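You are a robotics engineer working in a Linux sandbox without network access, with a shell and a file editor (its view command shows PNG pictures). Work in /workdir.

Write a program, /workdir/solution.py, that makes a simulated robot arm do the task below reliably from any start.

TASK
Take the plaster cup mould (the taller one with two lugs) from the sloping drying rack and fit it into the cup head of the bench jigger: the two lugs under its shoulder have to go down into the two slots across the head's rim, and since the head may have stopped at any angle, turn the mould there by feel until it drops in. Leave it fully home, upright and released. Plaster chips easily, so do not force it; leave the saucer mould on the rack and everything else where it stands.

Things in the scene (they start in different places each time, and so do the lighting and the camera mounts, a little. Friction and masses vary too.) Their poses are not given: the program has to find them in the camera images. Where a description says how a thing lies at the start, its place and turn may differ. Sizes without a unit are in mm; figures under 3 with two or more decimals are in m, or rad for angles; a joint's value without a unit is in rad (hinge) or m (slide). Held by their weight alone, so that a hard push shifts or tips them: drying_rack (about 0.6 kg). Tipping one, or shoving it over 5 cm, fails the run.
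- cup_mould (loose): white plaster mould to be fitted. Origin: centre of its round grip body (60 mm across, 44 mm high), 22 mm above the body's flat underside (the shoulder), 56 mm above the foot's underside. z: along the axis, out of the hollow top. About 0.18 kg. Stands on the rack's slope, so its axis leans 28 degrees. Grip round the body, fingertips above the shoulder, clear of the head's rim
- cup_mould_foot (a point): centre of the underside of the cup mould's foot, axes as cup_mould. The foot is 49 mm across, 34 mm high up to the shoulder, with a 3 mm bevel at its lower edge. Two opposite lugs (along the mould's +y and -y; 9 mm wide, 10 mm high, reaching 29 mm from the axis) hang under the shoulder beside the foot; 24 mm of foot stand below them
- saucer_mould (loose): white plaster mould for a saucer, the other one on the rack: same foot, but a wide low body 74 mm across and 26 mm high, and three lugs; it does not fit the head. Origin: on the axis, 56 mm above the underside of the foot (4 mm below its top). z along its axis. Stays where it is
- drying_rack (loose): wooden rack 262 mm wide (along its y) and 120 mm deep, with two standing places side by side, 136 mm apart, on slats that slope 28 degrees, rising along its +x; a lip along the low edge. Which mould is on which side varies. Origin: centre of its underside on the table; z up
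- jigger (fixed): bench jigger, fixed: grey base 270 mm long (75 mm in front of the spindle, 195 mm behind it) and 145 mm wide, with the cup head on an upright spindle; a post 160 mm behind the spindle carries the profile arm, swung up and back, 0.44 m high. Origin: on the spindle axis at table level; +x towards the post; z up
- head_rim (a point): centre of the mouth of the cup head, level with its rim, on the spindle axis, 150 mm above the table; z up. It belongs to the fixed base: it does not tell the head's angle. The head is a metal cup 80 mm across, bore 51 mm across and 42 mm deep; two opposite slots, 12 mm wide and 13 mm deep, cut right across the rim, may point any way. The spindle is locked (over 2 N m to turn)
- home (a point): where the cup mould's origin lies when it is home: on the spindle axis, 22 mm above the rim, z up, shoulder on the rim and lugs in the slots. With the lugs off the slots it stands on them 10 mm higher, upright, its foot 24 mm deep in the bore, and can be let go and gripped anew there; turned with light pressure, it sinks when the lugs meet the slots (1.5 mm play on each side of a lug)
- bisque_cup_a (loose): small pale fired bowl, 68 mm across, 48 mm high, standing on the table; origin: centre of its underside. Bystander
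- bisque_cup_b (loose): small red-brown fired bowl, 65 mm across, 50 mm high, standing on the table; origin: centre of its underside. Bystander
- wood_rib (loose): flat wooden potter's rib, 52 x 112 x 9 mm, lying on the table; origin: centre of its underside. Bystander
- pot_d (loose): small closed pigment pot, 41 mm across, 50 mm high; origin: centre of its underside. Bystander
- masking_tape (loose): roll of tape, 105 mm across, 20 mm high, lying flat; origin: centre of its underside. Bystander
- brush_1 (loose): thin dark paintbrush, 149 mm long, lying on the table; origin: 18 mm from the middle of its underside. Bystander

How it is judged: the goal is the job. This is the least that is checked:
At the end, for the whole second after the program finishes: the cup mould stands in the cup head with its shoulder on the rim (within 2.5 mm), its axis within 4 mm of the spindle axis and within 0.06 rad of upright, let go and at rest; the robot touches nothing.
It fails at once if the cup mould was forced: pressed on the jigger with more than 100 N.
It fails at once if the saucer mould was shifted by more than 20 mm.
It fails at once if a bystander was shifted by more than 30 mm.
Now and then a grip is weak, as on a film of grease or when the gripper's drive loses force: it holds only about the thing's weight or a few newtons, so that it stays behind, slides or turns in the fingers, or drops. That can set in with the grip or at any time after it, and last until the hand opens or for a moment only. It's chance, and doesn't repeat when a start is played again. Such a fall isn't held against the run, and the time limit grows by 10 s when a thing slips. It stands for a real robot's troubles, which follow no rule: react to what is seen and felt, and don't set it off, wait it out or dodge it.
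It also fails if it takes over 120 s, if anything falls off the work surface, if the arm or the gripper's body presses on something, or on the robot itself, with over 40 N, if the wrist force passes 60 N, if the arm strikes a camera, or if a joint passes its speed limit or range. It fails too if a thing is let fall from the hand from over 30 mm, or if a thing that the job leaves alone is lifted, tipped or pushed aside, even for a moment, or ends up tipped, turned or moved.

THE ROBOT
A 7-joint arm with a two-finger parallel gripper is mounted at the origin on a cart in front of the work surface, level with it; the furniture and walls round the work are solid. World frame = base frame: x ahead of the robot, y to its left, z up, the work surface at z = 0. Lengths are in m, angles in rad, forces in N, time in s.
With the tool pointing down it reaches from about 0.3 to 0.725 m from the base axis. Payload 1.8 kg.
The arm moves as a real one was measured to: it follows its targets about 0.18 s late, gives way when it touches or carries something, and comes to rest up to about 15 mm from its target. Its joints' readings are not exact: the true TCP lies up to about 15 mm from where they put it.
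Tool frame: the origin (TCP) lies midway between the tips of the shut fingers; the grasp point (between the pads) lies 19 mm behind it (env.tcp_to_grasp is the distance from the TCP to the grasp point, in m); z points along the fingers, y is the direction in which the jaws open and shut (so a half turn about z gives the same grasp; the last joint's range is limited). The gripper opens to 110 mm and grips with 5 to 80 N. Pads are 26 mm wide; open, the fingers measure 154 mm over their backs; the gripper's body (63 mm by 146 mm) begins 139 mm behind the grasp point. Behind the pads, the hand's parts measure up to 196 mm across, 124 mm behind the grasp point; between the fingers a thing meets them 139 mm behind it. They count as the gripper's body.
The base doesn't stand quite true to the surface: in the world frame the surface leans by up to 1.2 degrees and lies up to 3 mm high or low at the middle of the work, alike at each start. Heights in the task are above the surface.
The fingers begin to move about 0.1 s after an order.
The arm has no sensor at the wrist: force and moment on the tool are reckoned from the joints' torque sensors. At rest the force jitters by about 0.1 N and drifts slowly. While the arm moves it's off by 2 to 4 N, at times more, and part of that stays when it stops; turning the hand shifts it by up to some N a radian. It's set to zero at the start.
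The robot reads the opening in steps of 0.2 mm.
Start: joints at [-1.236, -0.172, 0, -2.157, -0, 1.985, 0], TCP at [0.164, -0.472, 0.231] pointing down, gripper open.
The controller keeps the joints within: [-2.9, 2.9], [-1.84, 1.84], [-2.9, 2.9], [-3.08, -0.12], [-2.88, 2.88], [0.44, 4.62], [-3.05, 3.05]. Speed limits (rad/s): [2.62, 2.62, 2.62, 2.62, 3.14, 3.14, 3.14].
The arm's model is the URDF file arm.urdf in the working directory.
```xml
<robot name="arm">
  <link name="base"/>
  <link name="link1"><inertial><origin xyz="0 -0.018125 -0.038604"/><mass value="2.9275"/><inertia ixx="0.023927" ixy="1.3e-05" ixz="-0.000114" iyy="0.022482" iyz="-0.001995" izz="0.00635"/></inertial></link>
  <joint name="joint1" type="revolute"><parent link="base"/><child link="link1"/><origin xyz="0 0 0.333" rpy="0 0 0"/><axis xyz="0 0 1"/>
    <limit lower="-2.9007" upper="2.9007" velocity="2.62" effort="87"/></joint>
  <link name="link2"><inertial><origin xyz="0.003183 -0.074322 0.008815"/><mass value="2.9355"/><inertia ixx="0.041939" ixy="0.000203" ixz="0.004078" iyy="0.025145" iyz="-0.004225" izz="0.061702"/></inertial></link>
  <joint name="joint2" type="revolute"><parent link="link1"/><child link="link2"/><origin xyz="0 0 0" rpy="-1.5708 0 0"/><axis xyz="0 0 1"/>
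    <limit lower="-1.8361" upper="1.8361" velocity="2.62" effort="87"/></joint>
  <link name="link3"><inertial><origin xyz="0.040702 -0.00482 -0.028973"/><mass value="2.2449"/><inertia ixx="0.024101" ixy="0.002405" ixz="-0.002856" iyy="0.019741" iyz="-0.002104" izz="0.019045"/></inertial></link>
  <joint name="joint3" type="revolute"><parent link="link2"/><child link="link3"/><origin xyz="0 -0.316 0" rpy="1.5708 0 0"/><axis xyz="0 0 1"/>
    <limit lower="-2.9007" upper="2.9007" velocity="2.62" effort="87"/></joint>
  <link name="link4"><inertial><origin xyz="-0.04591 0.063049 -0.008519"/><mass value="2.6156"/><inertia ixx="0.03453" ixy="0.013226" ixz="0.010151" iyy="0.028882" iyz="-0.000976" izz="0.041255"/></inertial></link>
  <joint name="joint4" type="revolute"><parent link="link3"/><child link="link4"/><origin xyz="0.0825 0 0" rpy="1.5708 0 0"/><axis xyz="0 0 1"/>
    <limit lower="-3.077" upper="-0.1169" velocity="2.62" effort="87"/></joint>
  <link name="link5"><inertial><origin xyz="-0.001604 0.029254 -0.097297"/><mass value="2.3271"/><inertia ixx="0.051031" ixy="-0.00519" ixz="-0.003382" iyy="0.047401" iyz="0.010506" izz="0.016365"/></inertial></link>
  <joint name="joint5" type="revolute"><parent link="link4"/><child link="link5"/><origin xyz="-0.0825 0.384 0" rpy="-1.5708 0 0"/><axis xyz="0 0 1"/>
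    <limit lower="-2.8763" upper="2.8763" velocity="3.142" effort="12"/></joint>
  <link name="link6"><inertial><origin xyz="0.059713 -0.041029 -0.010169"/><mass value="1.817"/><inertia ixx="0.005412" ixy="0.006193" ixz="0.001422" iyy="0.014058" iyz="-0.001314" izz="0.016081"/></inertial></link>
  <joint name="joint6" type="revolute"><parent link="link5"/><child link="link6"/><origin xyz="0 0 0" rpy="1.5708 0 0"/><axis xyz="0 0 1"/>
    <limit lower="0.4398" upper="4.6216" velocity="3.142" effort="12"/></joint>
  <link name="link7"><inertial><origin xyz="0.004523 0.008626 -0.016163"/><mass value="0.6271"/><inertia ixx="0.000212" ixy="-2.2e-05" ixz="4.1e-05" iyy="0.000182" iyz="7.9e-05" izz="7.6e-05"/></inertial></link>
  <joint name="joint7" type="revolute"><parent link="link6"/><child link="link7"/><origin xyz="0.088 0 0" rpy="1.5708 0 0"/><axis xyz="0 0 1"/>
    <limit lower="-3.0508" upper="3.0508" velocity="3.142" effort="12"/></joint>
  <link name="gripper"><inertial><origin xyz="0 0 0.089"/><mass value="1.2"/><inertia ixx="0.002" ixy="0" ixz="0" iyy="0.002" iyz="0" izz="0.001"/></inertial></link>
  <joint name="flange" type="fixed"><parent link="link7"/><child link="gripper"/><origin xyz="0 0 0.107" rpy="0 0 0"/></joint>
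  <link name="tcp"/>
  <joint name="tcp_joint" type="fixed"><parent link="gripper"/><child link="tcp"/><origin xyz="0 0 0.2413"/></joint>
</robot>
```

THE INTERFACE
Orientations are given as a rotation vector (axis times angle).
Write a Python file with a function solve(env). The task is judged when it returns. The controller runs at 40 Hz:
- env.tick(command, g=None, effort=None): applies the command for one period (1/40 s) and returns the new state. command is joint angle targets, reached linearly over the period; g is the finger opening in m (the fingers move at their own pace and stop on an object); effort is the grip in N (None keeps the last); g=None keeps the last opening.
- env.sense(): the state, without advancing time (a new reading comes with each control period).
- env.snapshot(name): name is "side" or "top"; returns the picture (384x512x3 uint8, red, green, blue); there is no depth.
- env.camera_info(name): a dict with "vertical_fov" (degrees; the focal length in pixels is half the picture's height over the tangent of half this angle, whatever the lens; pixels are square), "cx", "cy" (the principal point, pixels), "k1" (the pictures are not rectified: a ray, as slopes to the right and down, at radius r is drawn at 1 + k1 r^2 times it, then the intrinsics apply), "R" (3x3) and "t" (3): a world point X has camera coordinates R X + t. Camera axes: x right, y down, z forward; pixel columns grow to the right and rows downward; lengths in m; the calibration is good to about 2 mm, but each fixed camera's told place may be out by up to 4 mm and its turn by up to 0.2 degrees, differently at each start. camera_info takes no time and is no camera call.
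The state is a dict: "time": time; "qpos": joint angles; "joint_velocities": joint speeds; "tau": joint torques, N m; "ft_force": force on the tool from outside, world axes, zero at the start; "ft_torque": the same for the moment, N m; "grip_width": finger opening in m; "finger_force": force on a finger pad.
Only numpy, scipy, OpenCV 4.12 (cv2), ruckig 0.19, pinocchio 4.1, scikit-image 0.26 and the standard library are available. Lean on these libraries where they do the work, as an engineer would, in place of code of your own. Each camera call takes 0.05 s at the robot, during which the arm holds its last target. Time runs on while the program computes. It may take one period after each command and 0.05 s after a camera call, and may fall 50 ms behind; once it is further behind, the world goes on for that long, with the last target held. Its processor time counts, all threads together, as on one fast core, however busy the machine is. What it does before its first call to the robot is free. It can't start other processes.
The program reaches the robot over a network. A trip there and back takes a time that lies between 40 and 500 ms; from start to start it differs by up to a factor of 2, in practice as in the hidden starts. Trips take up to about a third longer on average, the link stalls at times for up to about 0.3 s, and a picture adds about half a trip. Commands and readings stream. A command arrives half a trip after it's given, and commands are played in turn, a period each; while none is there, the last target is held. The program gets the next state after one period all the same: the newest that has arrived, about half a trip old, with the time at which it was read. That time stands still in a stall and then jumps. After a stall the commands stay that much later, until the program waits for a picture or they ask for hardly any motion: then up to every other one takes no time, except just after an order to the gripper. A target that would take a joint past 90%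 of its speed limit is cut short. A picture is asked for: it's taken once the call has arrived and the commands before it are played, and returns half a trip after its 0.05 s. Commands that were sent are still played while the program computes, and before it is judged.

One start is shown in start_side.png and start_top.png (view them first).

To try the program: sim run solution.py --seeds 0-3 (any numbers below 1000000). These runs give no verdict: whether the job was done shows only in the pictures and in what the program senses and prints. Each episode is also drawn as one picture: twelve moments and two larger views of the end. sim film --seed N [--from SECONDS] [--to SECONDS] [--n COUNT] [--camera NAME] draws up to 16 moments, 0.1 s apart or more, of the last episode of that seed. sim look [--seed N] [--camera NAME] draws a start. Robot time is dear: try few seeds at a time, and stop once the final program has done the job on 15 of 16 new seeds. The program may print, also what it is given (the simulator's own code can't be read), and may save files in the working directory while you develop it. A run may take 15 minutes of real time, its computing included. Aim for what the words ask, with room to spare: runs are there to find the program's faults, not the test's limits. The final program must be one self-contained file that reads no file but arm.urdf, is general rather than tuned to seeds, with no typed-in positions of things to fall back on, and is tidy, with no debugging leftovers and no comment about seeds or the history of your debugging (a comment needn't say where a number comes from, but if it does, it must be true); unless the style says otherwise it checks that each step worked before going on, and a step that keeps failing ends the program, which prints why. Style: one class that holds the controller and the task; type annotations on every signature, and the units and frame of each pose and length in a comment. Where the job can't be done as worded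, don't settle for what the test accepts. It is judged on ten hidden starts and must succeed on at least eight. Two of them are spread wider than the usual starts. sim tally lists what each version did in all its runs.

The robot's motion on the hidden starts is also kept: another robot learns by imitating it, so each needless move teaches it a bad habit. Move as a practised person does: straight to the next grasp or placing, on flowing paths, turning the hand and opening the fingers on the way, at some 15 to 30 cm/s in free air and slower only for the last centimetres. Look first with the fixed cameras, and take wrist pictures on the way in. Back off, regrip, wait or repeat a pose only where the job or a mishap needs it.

View /workdir/start_side.png

View /workdir/start_top.png

```bash
cd /workdir; ls -la; sim --help; nproc; python -V; python -c "import matplotlib; print(matplotlib.__version__)"
```

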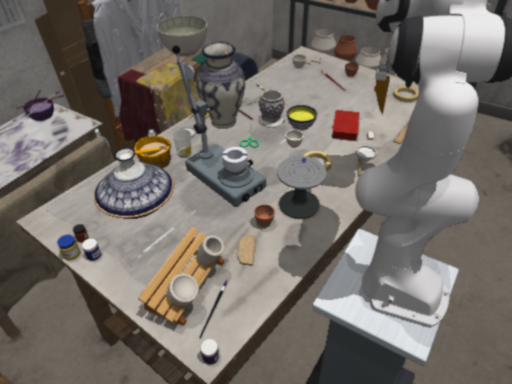

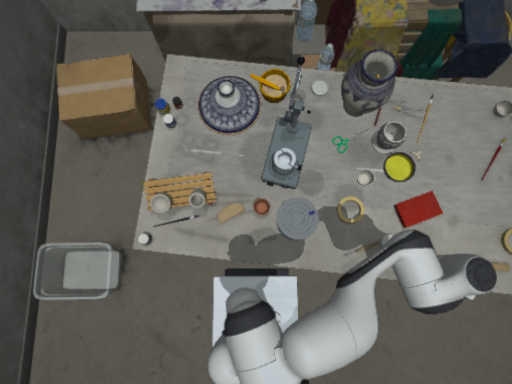

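```text
total 516
drwxr-xr-x  3 agent agent   4096 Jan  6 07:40 .
drwxr-xr-x 23 root  root    4096 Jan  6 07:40 ..
-rw-r--r--  1 agent agent   3548 Jan  1  1970 arm.urdf
drwxr-xr-x  2 agent agent   4096 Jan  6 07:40 pics
-rw-r--r--  1 agent agent 253252 Jan  1  1970 start_side.png
-rw-r--r--  1 agent agent 254702 Jan  1  1970 start_top.png
usage: sim [-h] {run,look,film,tally} ...

positional arguments:
  {run,look,film,tally}

options:
  -h, --help            show this help message and exit
4
Python 3.13.15
Traceback (most recent call last):
  File "<string>", line 1, in <module>
    import matplotlib; print(matplotlib.__version__)
    ^^^^^^^^^^^^^^^^^
ModuleNotFoundError: No module named 'matplotlib'
```

```bash
cd /workdir; sim run --help; sim look --help; sim film --help; sim tally --help; ls pics; cat arm.urdf | head -5
```

```bash
cd /workdir; python -c "
import cv2
for n in ['side','top']:
    im=cv2.imread(f'start_{n}.png'); print(im.shape); cv2.imwrite(f'/tmp/{n}.png',cv2.resize(im,None,fx=3,fy=3,interpolation=cv2.INTER_CUBIC))
"
```

```text
usage: sim run [-h] [--seeds SEEDS] [--film] program

positional arguments:
  program

options:
  -h, --help     show this help message and exit
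  --seeds SEEDS
  --film
usage: sim look [-h] [--seed SEED] [--camera CAMERA]

options:
  -h, --help       show this help message and exit
  --seed SEED
  --camera CAMERA
usage: sim film [-h] [--seed SEED] [--from START] [--to STOP] [--n N]
                [--camera CAMERA]

options:
  -h, --help       show this help message and exit
  --seed SEED
  --from START
  --to STOP
  --n N
  --camera CAMERA
usage: sim tally [-h] [program]

positional arguments:
  program

options:
  -h, --help  show this help message and exit
<robot name="arm">
  <link name="base"/>
  <link name="link1"><inertial><origin xyz="0 -0.018125 -0.038604"/><mass value="2.9275"/><inertia ixx="0.023927" ixy="1.3e-05" ixz="-0.000114" iyy="0.022482" iyz="-0.001995" izz="0.00635"/></inertial></link>
  <joint name="joint1" type="revolute"><parent link="base"/><child link="link1"/><origin xyz="0 0 0.333" rpy="0 0 0"/><axis xyz="0 0 1"/>
    <limit lower="-2.9007" upper="2.9007" velocity="2.62" effort="87"/></joint>
```

```text
(384, 512, 3)
(384, 512, 3)
```

View /tmp/side.png

View /tmp/top.png

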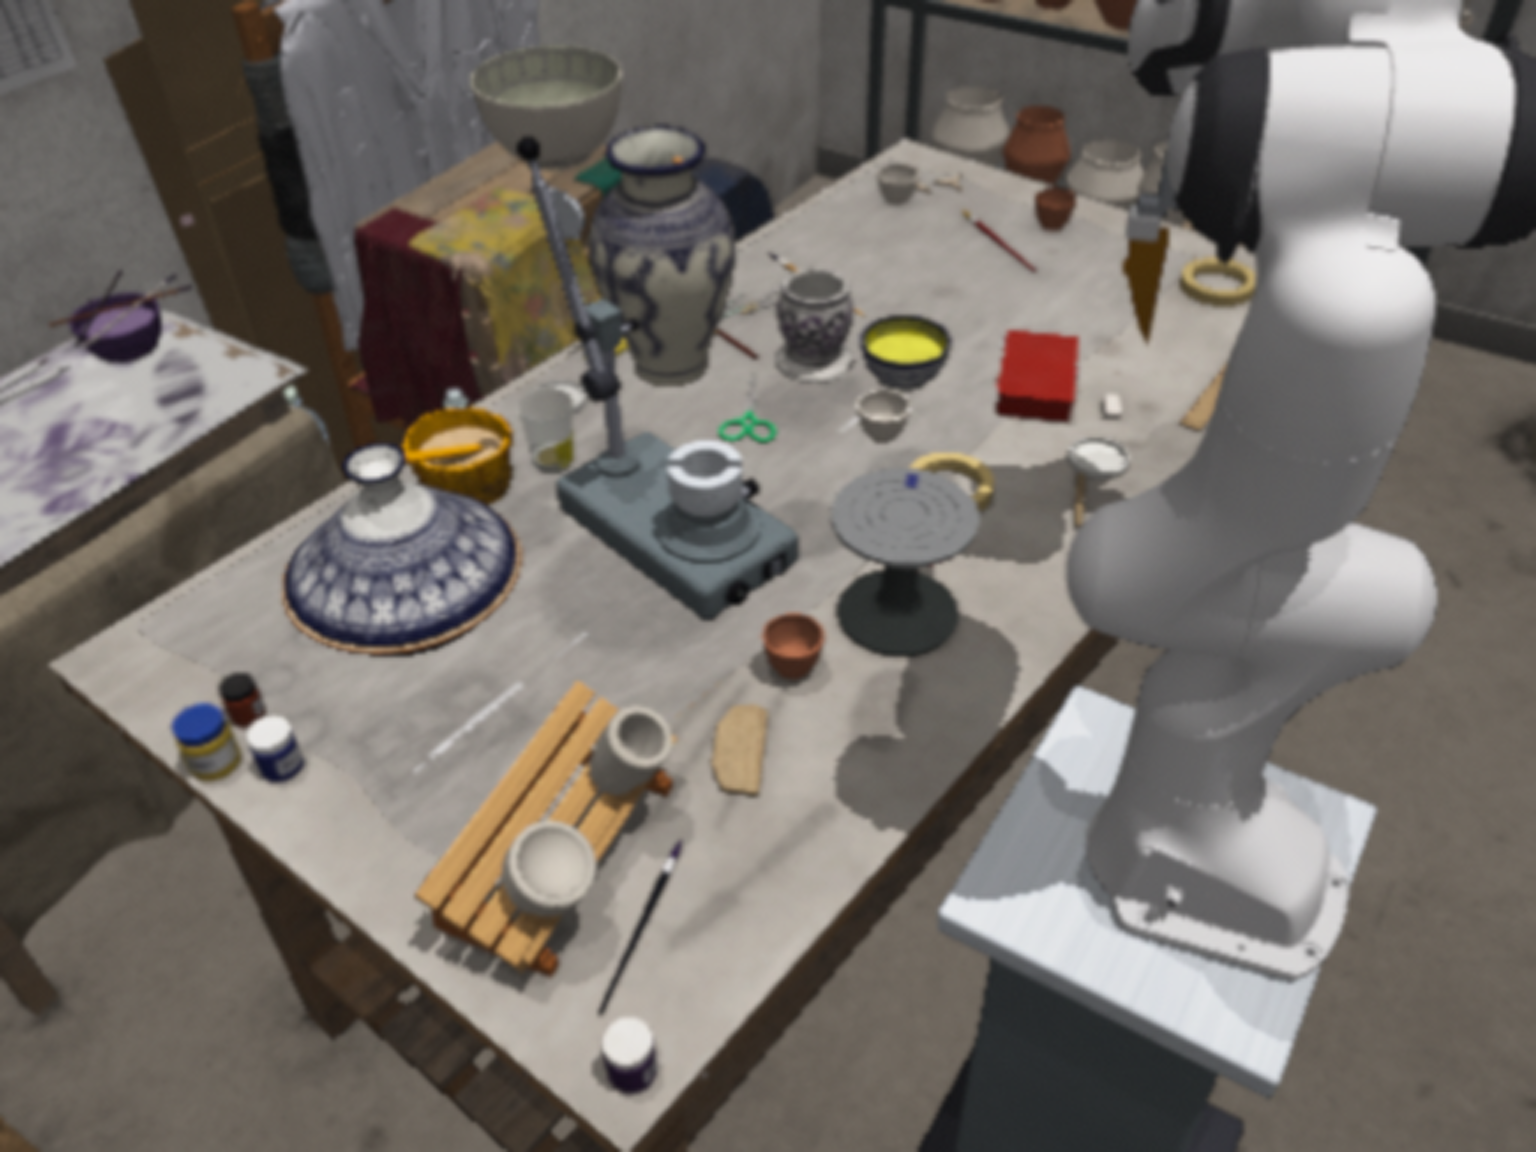

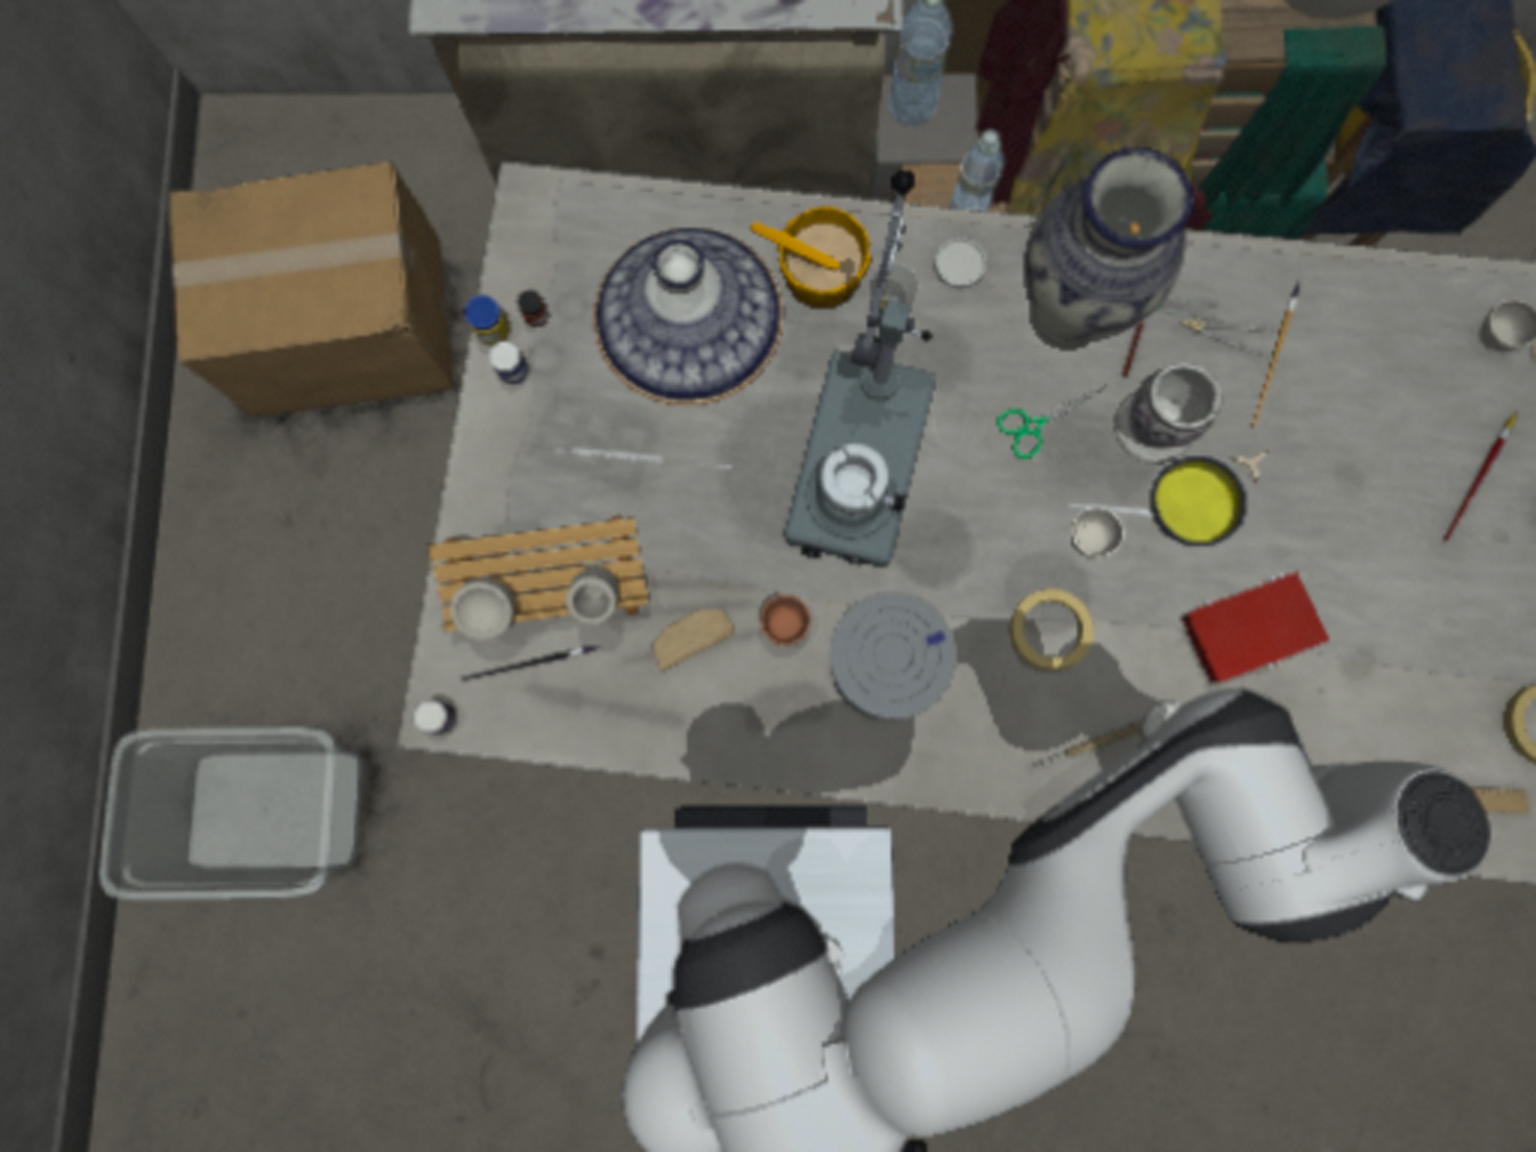

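```bash
cd /workdir; mkdir -p data dev; cat > dev/capture.py <<'E'
import numpy as np, pickle, time, os, glob
def solve(env):
    d={}
    s0=env.sense()
    for n in ['side','top']:
        d[n]=env.snapshot(n); d[n+'_info']=env.camera_info(n)
        print(n, env.sense()['time'])
    d['state']=env.sense()
    d['side2']=env.snapshot('side')
    k=len(glob.glob('/workdir/data/cap_*.pkl'))
    name='/workdir/data/cap_%d.pkl'%int(abs(d['side_info']['t'][0])*1e7)
    pickle.dump(d,open(name,'wb'))
    print(name, s0, d['side_info'], d['top_info'], env.tcp_to_grasp, [a for a in dir(env) if not a.startswith('_')])
E
time sim run dev/capture.py --seeds 0-3; ls data pics
```

```text
seed 0: ran (2.82 s)
  peaks (forces smoothed over 0.04 s; joint_speed as a share of its limit): {'wrist_N': 0.11, 'joint_speed': 0.0}
  printed:
    side 0.3583
    top 0.8667
    /workdir/data/cap_3515468.pkl {'time': 0.0, 'qpos': array([-1.23600786e+00, -1.73091101e-01,  1.46335759e-05, -2.15595047e+00,
           -1.71083139e-07,  1.98499800e+00,  1.42062342e-05]), 'joint_velocities': array([-0.0029255 , -0.00130812, -0.00236578,  0.00018192,  0.0014005 ,
            0.00415346,  0.00047601]), 'tau': array([  0.45462738, -26.73377894,   0.3462425 ,  24.82491501,
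             0.76378784,   2.55551105,   0.13232379]), 'ft_force': array([0., 0., 0.]), 'ft_torque': array([-0.00248049, -0.00160448, -0.00373106]), 'finger_force': 0.0, 'grip_width': 0.11052600000000001} {'vertical_fov': 46.52793475071356, 'cx': 254.91525917400023, 'cy': 191.50533399274974, 'k1': 0.027546067716215098, 'R': array([[-0.85016533, -0.5264929 ,  0.00491302],
           [-0.35082482,  0.55949433, -0.75092479],
           [ 0.39260776, -0.64013383, -0.66036946]]), 't': array([0.35154688, 0.26682842, 1.21938597])} {'vertical_fov': 55.70148772967702, 'cx': 256.2971845422247, 'cy': 191.78073644618945, 'k1': 0.02804699872382743, 'R': array([[ 0.00409492, -0.99993502,  0.0106391 ],
           [-0.98364   , -0.00594385, -0.18004728],
           [ 0.18009881, -0.00972776, -0.98360042]]), 't': array([-0.00844759,  0.46961731,  1.35491713])} 0.0189 ['IKError', 'camera_info', 'sense', 'snapshot', 'tcp_to_grasp', 'tick']
seed 1: ran (2.73 s)
  peaks (forces smoothed over 0.04 s; joint_speed as a share of its limit): {'wrist_N': 0.11, 'joint_speed': 0.0}
  printed:
    side 0.3417
    top 0.8083
    /workdir/data/cap_3497158.pkl {'time': 0.0, 'qpos': array([-1.23599871e+00, -1.73082716e-01,  1.87367955e-06, -2.15595958e+00,
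            2.41355957e-06,  1.98502220e+00, -3.87857043e-06]), 'joint_velocities': array([-0.0025308 , -0.00030572,  0.00278384,  0.00251694,  0.00173931,
            0.00210466,  0.0012493 ]), 'tau': array([  0.4553658 , -26.72828433,   0.34888396,  24.83145571,
             0.76868236,   2.55762136,   0.13223776]), 'ft_force': array([0., 0., 0.]), 'ft_torque': array([ 0.00368184, -0.00842389,  0.00249229]), 'finger_force': 0.0, 'grip_width': 0.11052600000000001} {'vertical_fov': 46.52793475071356, 'cx': 254.91525917400023, 'cy': 191.50533399274974, 'k1': 0.027546067716215098, 'R': array([[-0.85961502, -0.5108243 ,  0.01097948],
           [-0.35129808,  0.57528761, -0.73867031],
           [ 0.37101438, -0.63882916, -0.67397747]]), 't': array([0.3497159 , 0.26150458, 1.24219409])} {'vertical_fov': 55.70148772967702, 'cx': 256.2971845422247, 'cy': 191.78073644618945, 'k1': 0.02804699872382743, 'R': array([[-0.01898011, -0.99973305,  0.01317534],
           [-0.98761363,  0.01669392, -0.15601484],
           [ 0.15575324, -0.01597332, -0.98766684]]), 't': array([-0.01840115,  0.43817876,  1.36270534])} 0.0189 ['IKError', 'camera_info', 'sense', 'snapshot', 'tcp_to_grasp', 'tick']
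seed 2: ran (2.51 s)
  peaks (forces smoothed over 0.04 s; joint_speed as a share of its limit): {'wrist_N': 0.11, 'joint_speed': 0.0}
  printed:
    side 0.275
    top 0.6833
    /workdir/data/cap_3839392.pkl {'time': 0.0, 'qpos': array([-1.23598639e+00, -1.73082403e-01,  7.75831645e-06, -2.15595133e+00,
           -7.54095931e-06,  1.98502954e+00,  2.21907427e-06]), 'joint_velocities': array([ 0.00145621,  0.0007712 ,  0.00148714, -0.00178584,  0.00140611,
            0.00072744,  0.00041495]), 'tau': array([  0.45452825, -26.73332776,   0.34067184,  24.82485507,
             0.76529314,   2.55588396,   0.12638051]), 'ft_force': array([0., 0., 0.]), 'ft_torque': array([ 0.00092726,  0.00483757, -0.00263472]), 'finger_force': 0.0, 'grip_width': 0.11052600000000001} {'vertical_fov': 46.52793475071356, 'cx': 254.91525917400023, 'cy': 191.50533399274974, 'k1': 0.027546067716215098, 'R': array([[-0.84532302, -0.53425061, -0.00229808],
           [-0.35799714,  0.56962675, -0.73984012],
           [ 0.39656909, -0.62458118, -0.6727788 ]]), 't': array([0.38393921, 0.2681861 , 1.22173307])} {'vertical_fov': 55.70148772967702, 'cx': 256.2971845422247, 'cy': 191.78073644618945, 'k1': 0.02804699872382743, 'R': array([[-2.86963953e-02, -9.99587910e-01,  7.26595427e-04],
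           [-9.84274042e-01,  2.81299951e-02, -1.74394130e-01],
           [ 1.74301825e-01, -5.71965193e-03, -9.84675662e-01]]), 't': array([-0.00545291,  0.45352141,  1.38352872])} 0.0189 ['IKError', 'camera_info', 'sense', 'snapshot', 'tcp_to_grasp', 'tick']
seed 3: ran (2.43 s)
  peaks (forces smoothed over 0.04 s; joint_speed as a share of its limit): {'wrist_N': 0.11, 'joint_speed': 0.0}
  printed:
    side 0.2667
    top 0.6417
    /workdir/data/cap_3547710.pkl {'time': 0.0, 'qpos': array([-1.23599527e+00, -1.73084049e-01, -1.38022531e-06, -2.15595237e+00,
            1.47279178e-05,  1.98501738e+00,  5.10419583e-06]), 'joint_velocities': array([ 4.72966728e-05,  1.30391029e-03, -6.63060126e-04, -1.15739649e-03,
            9.84310362e-05, -1.58643645e-03,  6.29640515e-05]), 'tau': array([  0.46010671, -26.73098137,   0.34354051,  24.81983711,
             0.76515029,   2.55907317,   0.13338451]), 'ft_force': array([0., 0., 0.]), 'ft_torque': array([-0.00245043, -0.00340654, -0.00520919]), 'finger_force': 0.0, 'grip_width': 0.11052600000000001} {'vertical_fov': 46.52793475071356, 'cx': 254.91525917400023, 'cy': 191.50533399274974, 'k1': 0.027546067716215098, 'R': array([[-0.81864062, -0.57297424,  0.03909022],
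           [-0.41116072,  0.5372055 , -0.73644898],
           [ 0.40096682, -0.61895942, -0.67536275]]), 't': array([0.35477106, 0.27792699, 1.22475971])} {'vertical_fov': 55.70148772967702, 'cx': 256.2971845422247, 'cy': 191.78073644618945, 'k1': 0.02804699872382743, 'R': array([[-0.01241921, -0.99992053,  0.00216603],
           [-0.98658301,  0.01190084, -0.16282607],
           [ 0.16278736, -0.00415913, -0.98665241]]), 't': array([-0.01125669,  0.45156782,  1.38141873])} 0.0189 ['IKError', 'camera_info', 'sense', 'snapshot', 'tcp_to_grasp', 'tick']
4 run
data:
cap_3497158.pkl
cap_3515468.pkl
cap_3547710.pkl
cap_3839392.pkl

pics:

real	0m10.342s
user	0m0.039s
sys	0m0.001s
```

```bash
cd /workdir; cat > dev/capture.py <<'E'
import numpy as np, pickle
def solve(env):
    d={}
    for n in ['side','top']:
        d[n]=env.snapshot(n); d[n+'_info']=env.camera_info(n)
    name='/workdir/data/cap_%d.pkl'%int(abs(d['side_info']['t'][0])*1e7)
    pickle.dump(d,open(name,'wb'))
    print(name)
E
sim run dev/capture.py --seeds 4-19 > /tmp/cap.txt; python - <<'E'
import re,os
m={0:3515468,1:3497158,2:3839392,3:3547710}
for s,k in re.findall(r'seed (\d+):.*?cap_(\d+)',open('/tmp/cap.txt').read(),re.S): m[int(s)]=int(k)
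for s,k in m.items(): os.rename(f'data/cap_{k}.pkl',f'data/s{s}.pkl')
import pickle,cv2,numpy as np
for cam in ['top','side']:
  ims=[pickle.load(open(f'data/s{s}.pkl','rb'))[cam][...,::-1] for s in range(20)]
  if cam=='top': ims=[i[40:280,100:420] for i in ims]
  else: ims=[i[90:370,40:360] for i in ims]
  cv2.imwrite(f'/tmp/{cam}.png',np.vstack([np.hstack(ims[i*5:i*5+5]) for i in range(4)]))
E
sim look --seed 0; sim look --seed 0 --camera foo; ls pics
```

View /tmp/top.png

View /tmp/side.png

```text
picture: /workdir/pics/look_1.png
look_1.png
refused: cameras: side, top
```

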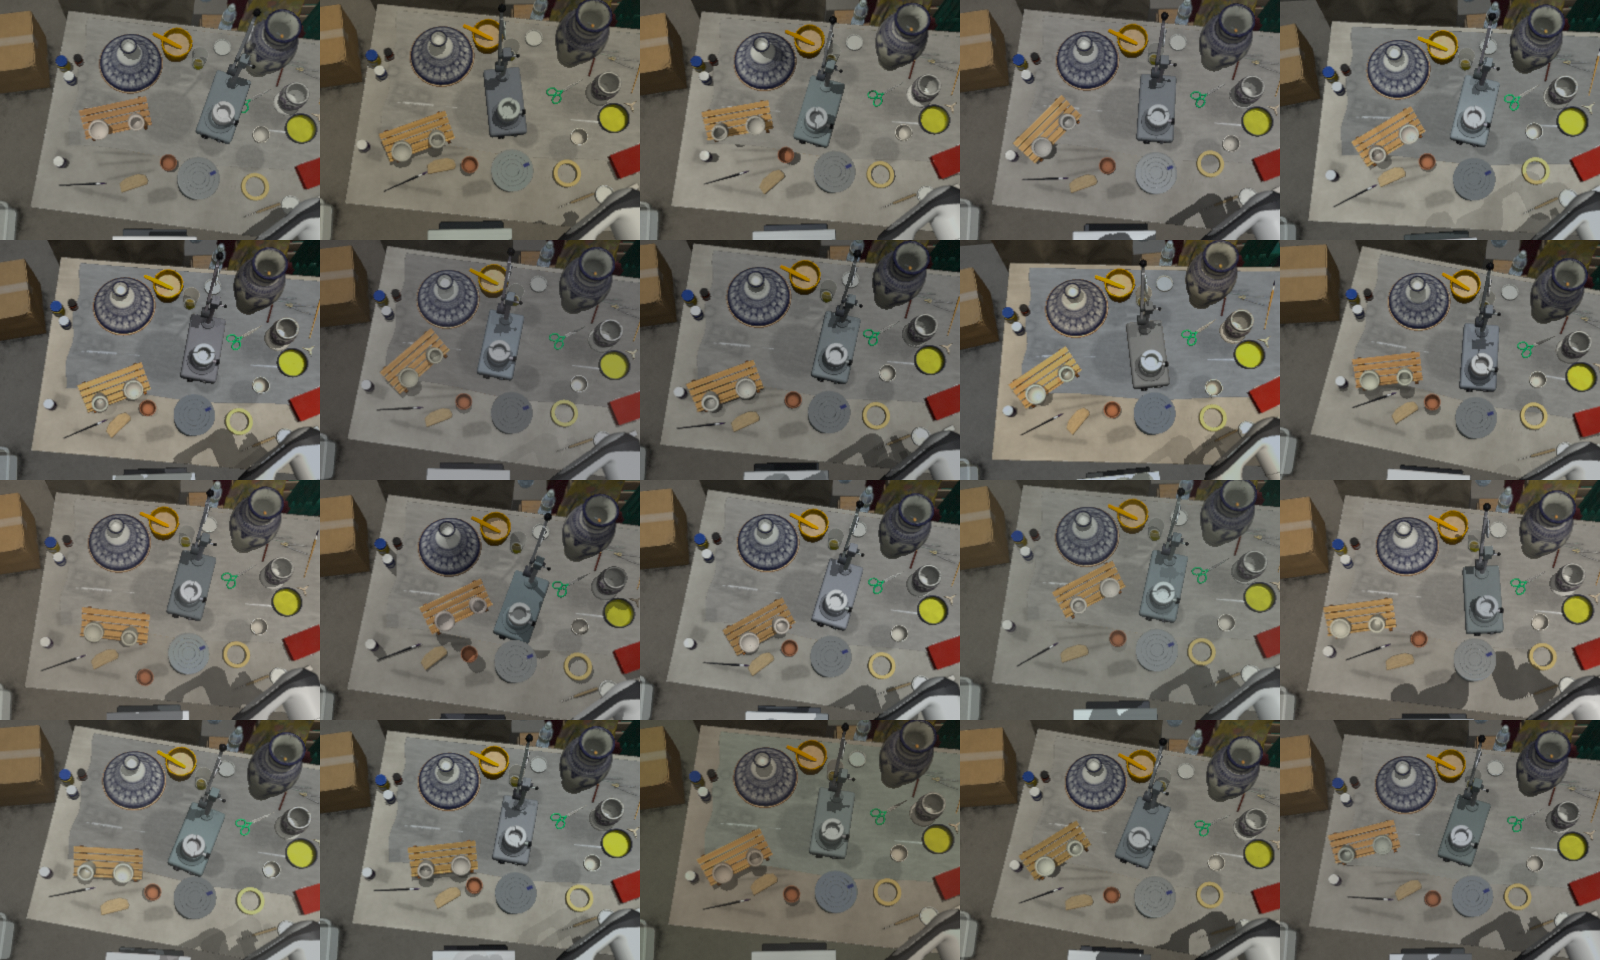

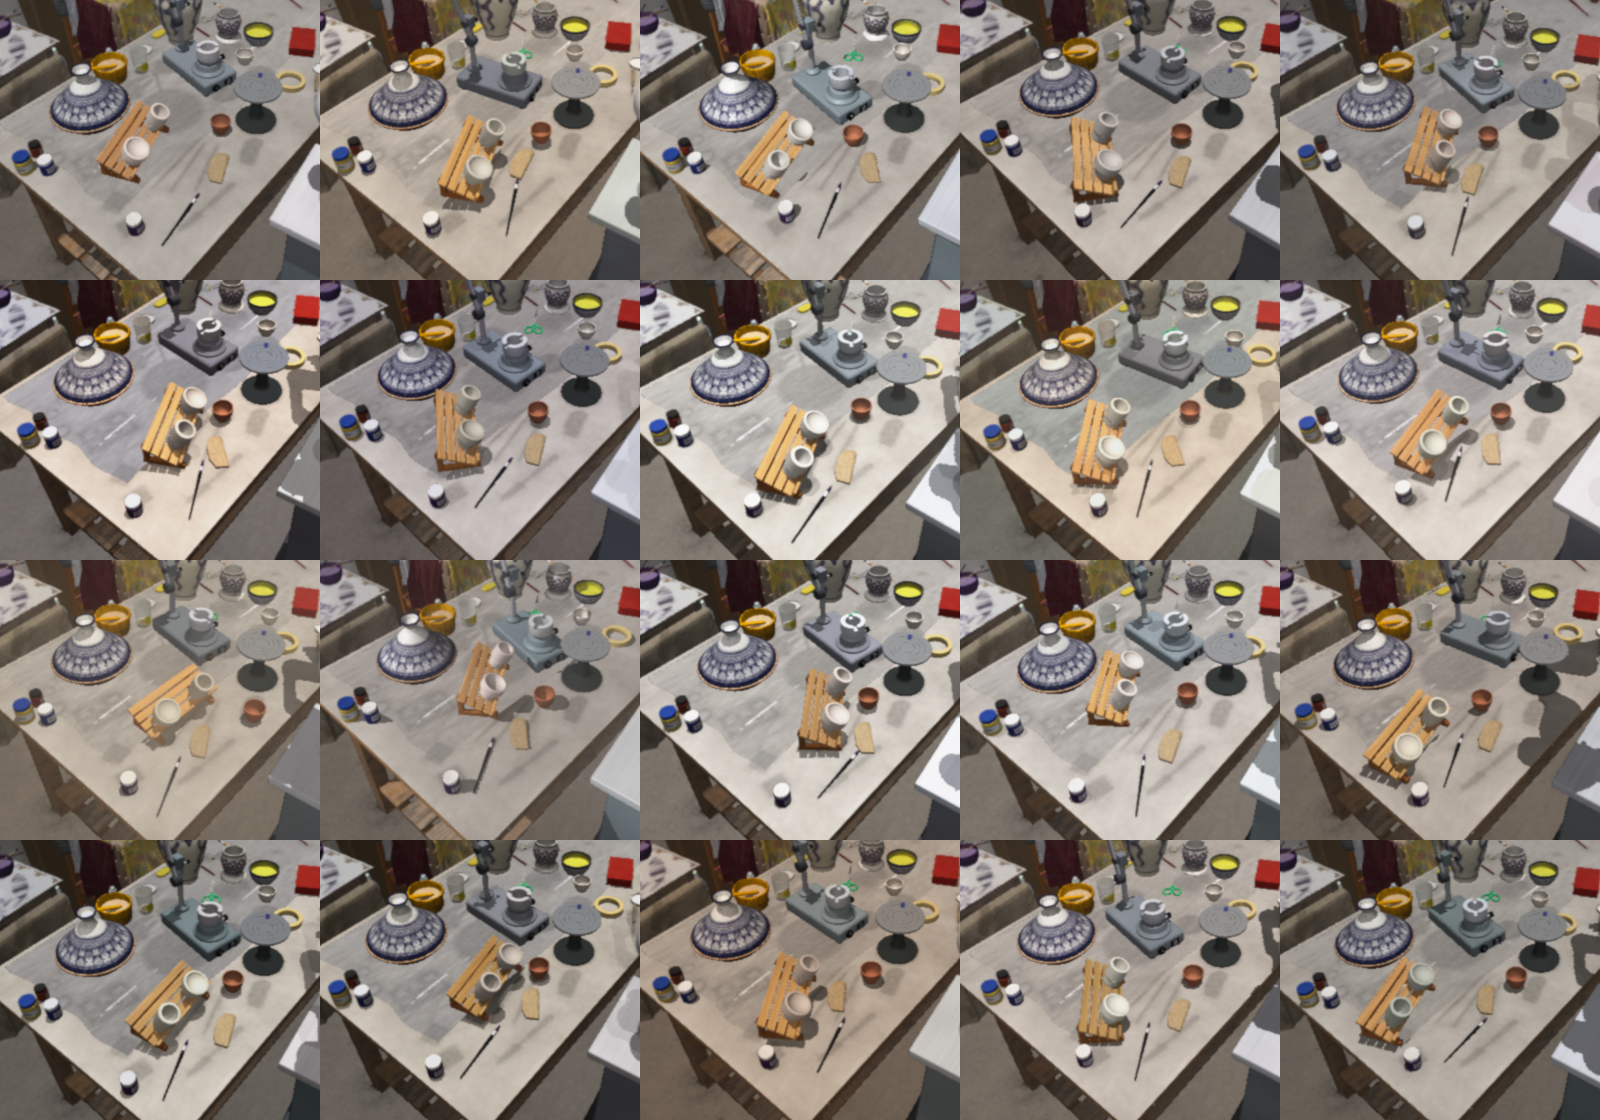

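```bash
cd /workdir; cat > dev/common.py <<'E'
import pickle,cv2,numpy as np
class Cam:
    def __init__(s,i):
        s.R=np.array(i['R']);s.t=np.array(i['t']);s.f=192/np.tan(np.radians(i['vertical_fov'])/2);s.c=np.array([i['cx'],i['cy']]);s.k=i['k1'];s.o=-s.R.T@s.t
    def proj(s,X):
        p=np.asarray(X)@s.R.T+s.t;u=p[...,:2]/p[...,2:];return s.c+s.f*u*(1+s.k*(u**2).sum(-1,keepdims=True))
    def ray(s,uv):
        d=(np.asarray(uv,float)-s.c)/s.f;u=d.copy()
        for _ in range(5):u=d/(1+s.k*(u**2).sum(-1,keepdims=True))
        return np.concatenate([u,np.ones(u.shape[:-1]+(1,))],-1)@s.R
    def onz(s,uv,z):
        r=s.ray(uv);return s.o+r*((z-s.o[2])/r[...,2:])
def load(s):
    d=pickle.load(open(f'/workdir/data/s{s}.pkl','rb'));return d,{n:Cam(d[n+'_info']) for n in ['side','top']}
def crop(im,uv,h,z):
    M=np.array([[z,0,h*z-uv[0]*z],[0,z,h*z-uv[1]*z]],float)
    return cv2.warpAffine(im,M,(2*h*z,2*h*z),flags=cv2.INTER_CUBIC)
E
python - <<'E'
import sys;sys.path.insert(0,'dev')
from common import *
rows=[]
for s in [0,5,9,12]:
    d,c=load(s); print(c['side'].o,c['top'].o,c['side'].f,c['top'].f)
    hsv=cv2.cvtColor(d['top'],cv2.COLOR_RGB2HSV)
    P={0:(215,158),5:(213,187),9:(207,170),12:(218,187)}[s]
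    X=c['top'].onz(P,0.05)
    rows.append(np.hstack([crop(d[n],c[n].proj(X),55,7) for n in ['top','side']]))
cv2.imwrite('/tmp/a.png',np.vstack(rows[:2])[...,::-1]);cv2.imwrite('/tmp/b.png',np.vstack(rows[2:])[...,::-1])
E
```

View /tmp/a.png

View /tmp/b.png

```text
[-0.0862574   0.81636816  1.00388618] [0.21795    0.0075246  1.41734025] 446.59189968555245 363.37996081924837
[-0.05656051  0.81163084  1.01120774] [ 0.19613798 -0.00468035  1.44177064] 446.59189968555245 363.37996081924837
[-0.06699634  0.79605251  1.01134618] [ 0.19241286 -0.01061883  1.43784854] 446.59189968555245 363.37996081924837
[-0.06238325  0.80377585  1.02184656] [ 0.20181934 -0.01264981  1.44424482] 446.59189968555245 363.37996081924837
```

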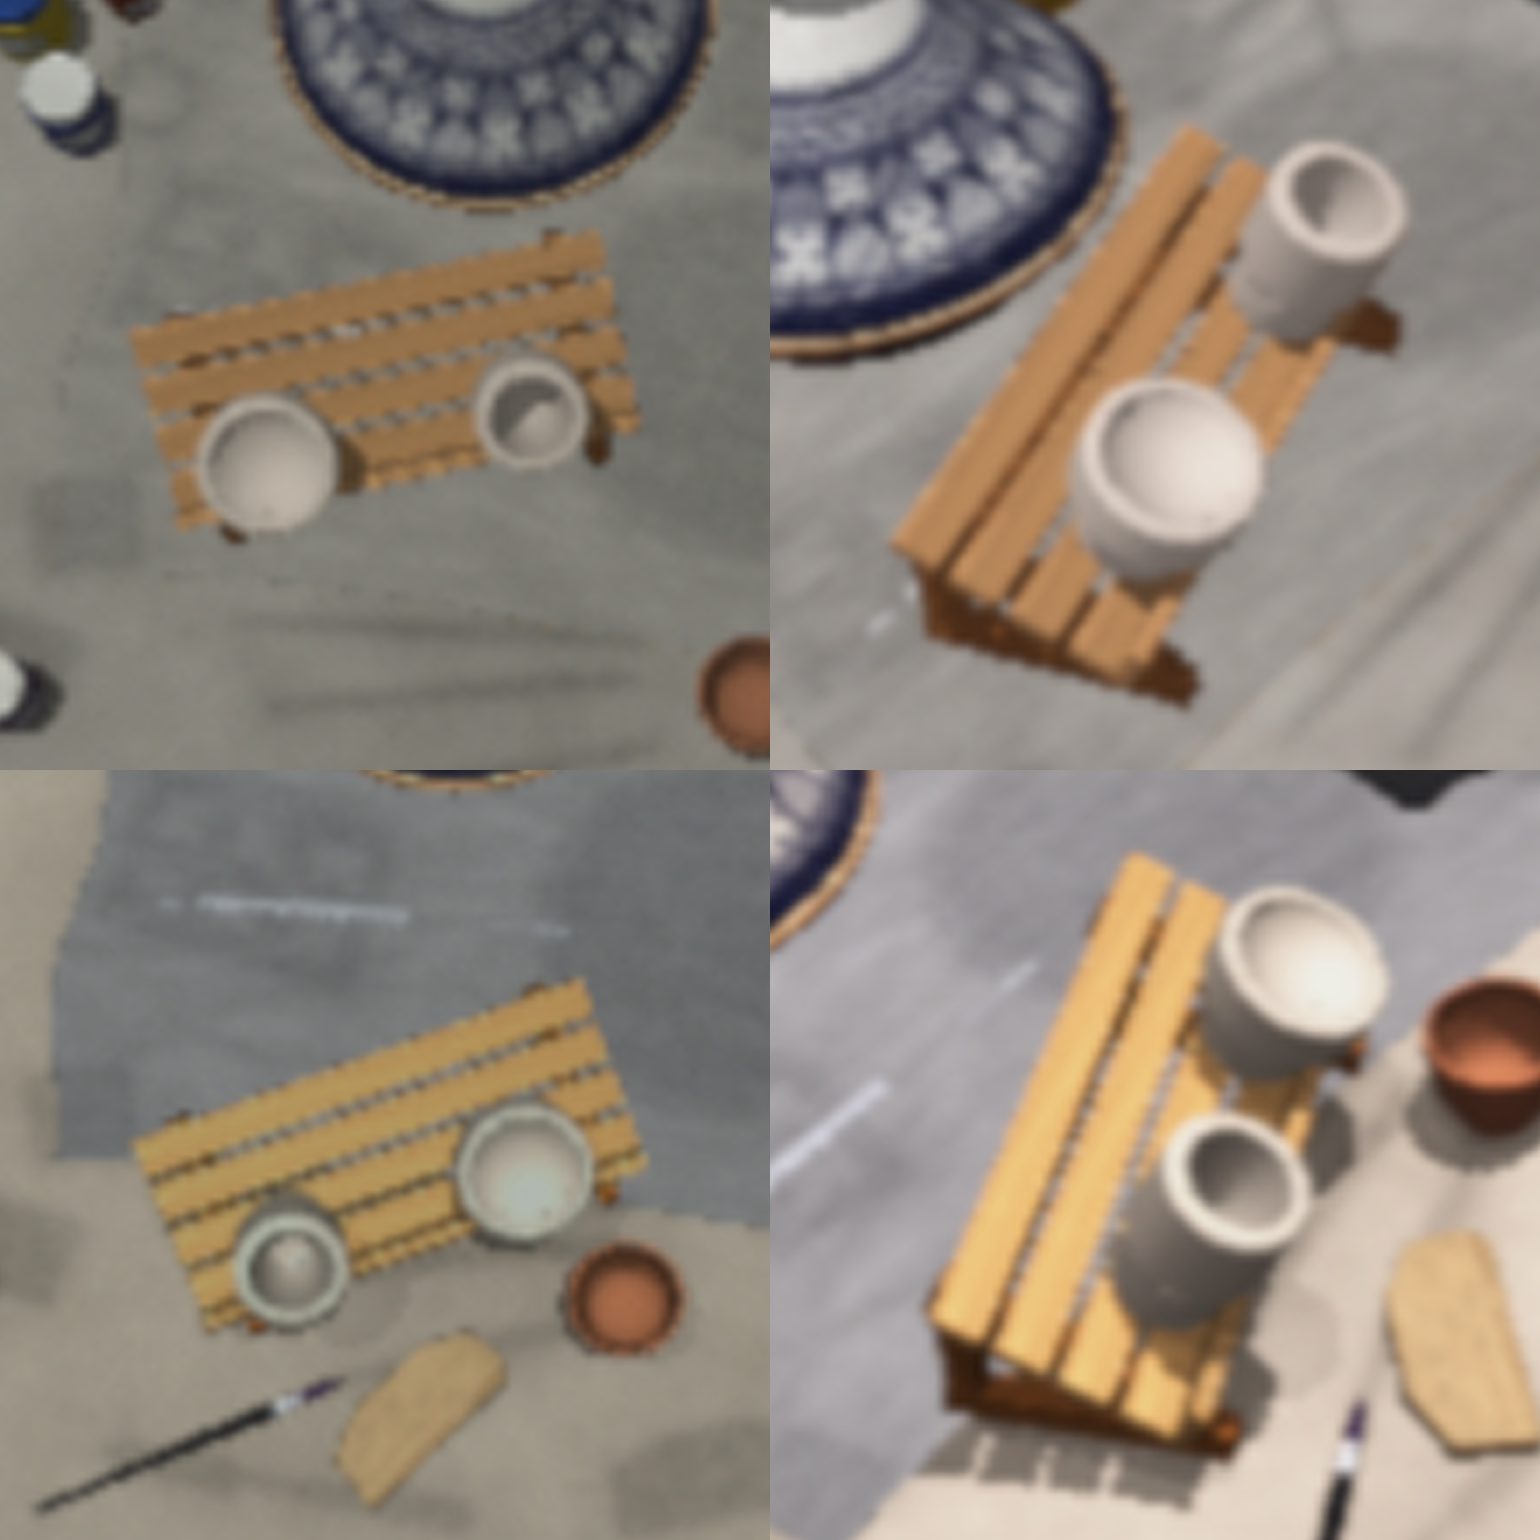

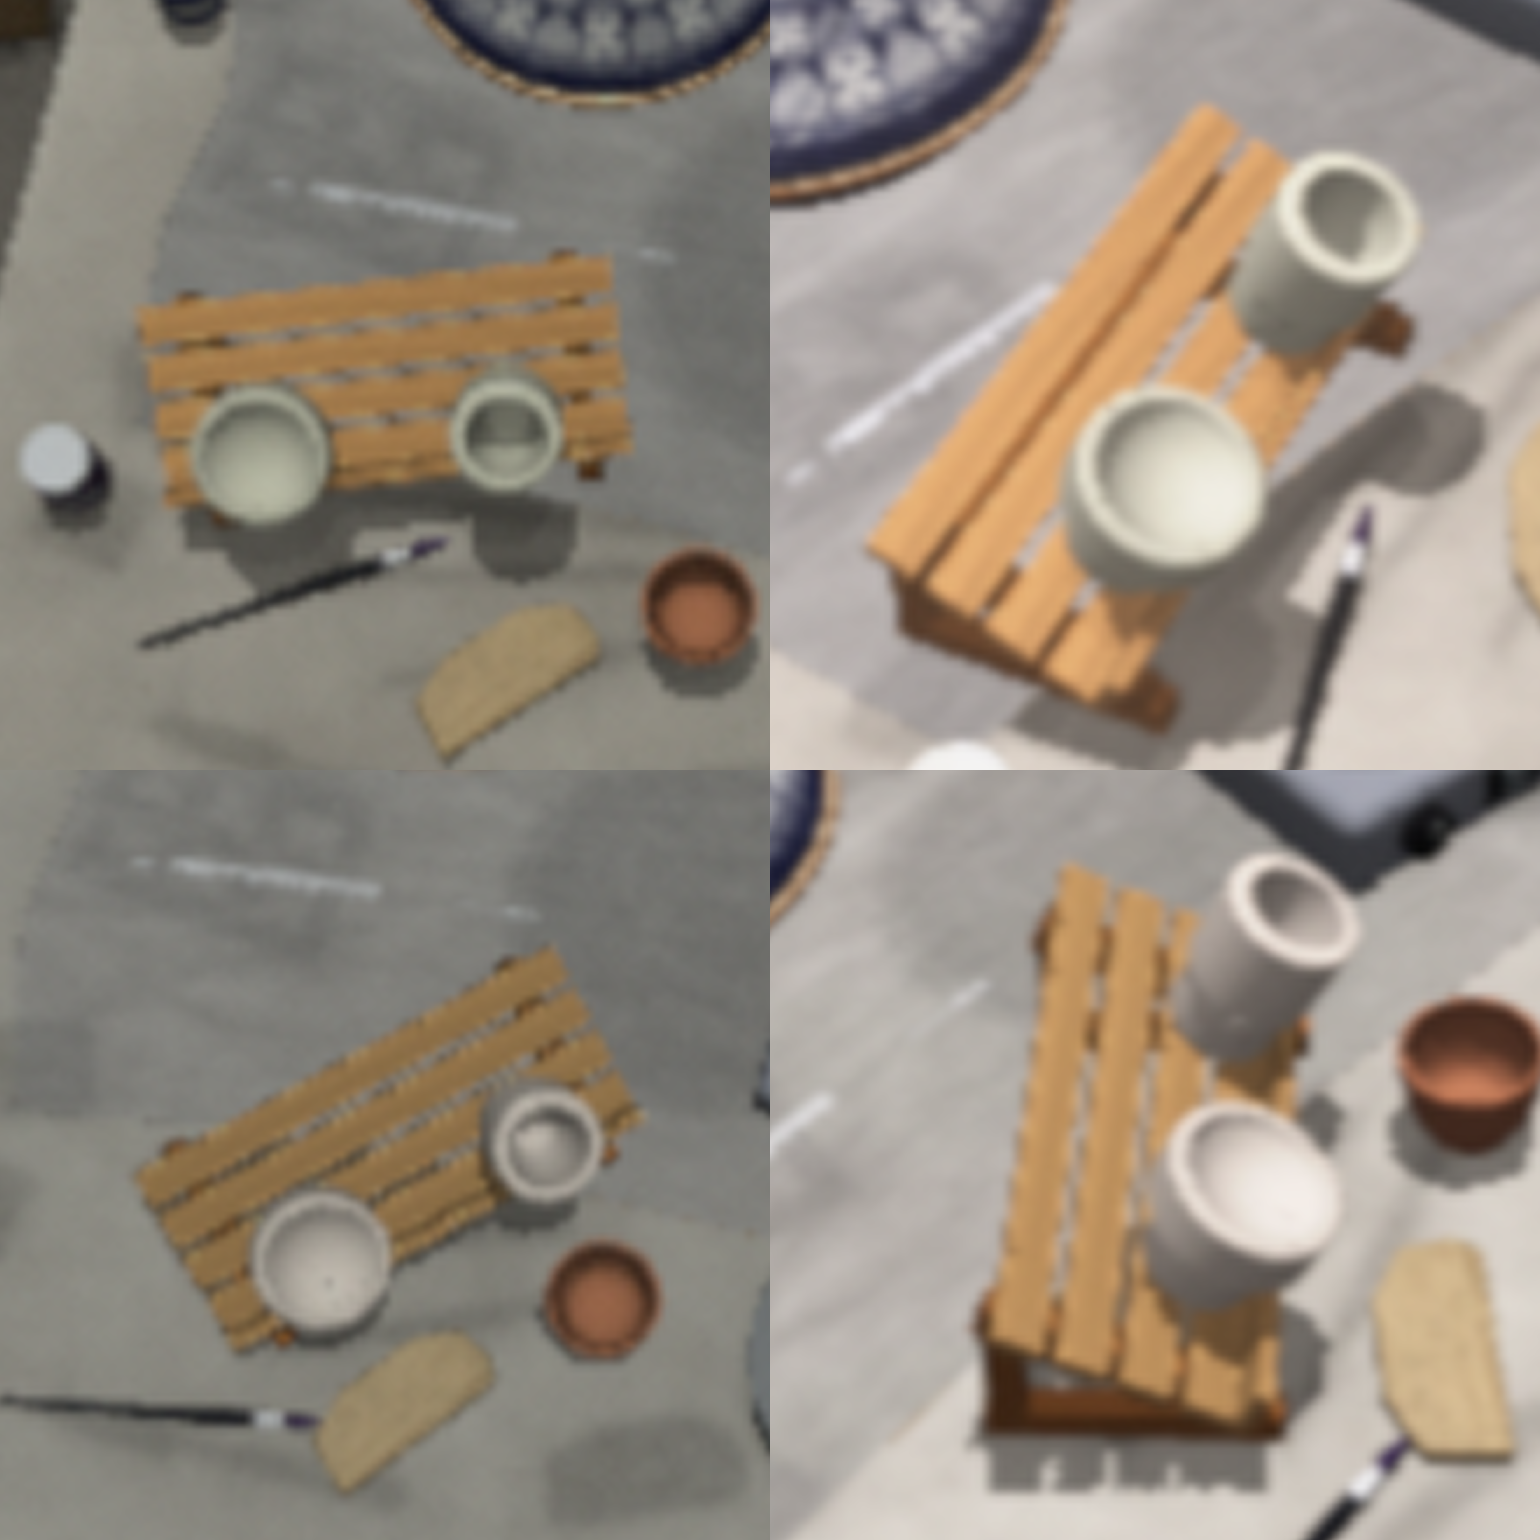

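```bash
cd /workdir; python - <<'E'
import sys;sys.path.insert(0,'dev')
from common import *
rows=[]
for s,P in {0:(323,152),1:(289,151),5:(303,155),9:(301,163),11:(298,173),17:(293,152)}.items():
    d,c=load(s)
    X=c['top'].onz(P,0.15);print(X)
    rows.append(np.hstack([crop(d[n],c[n].proj(X),28,7) for n in ['top','side']]))
cv2.imwrite('/tmp/a.png',np.vstack([np.hstack(rows[i:i+2]) for i in (0,2,4)])[...,::-1])
E
```

View /tmp/a.png

```text
[ 0.59789639 -0.24594471  0.15      ]
[ 0.5657385  -0.14457644  0.15      ]
[ 0.57352744 -0.19771122  0.15      ]
[ 0.56170098 -0.15797066  0.15      ]
[ 0.52280208 -0.16359559  0.15      ]
[ 0.56508041 -0.14847598  0.15      ]
```

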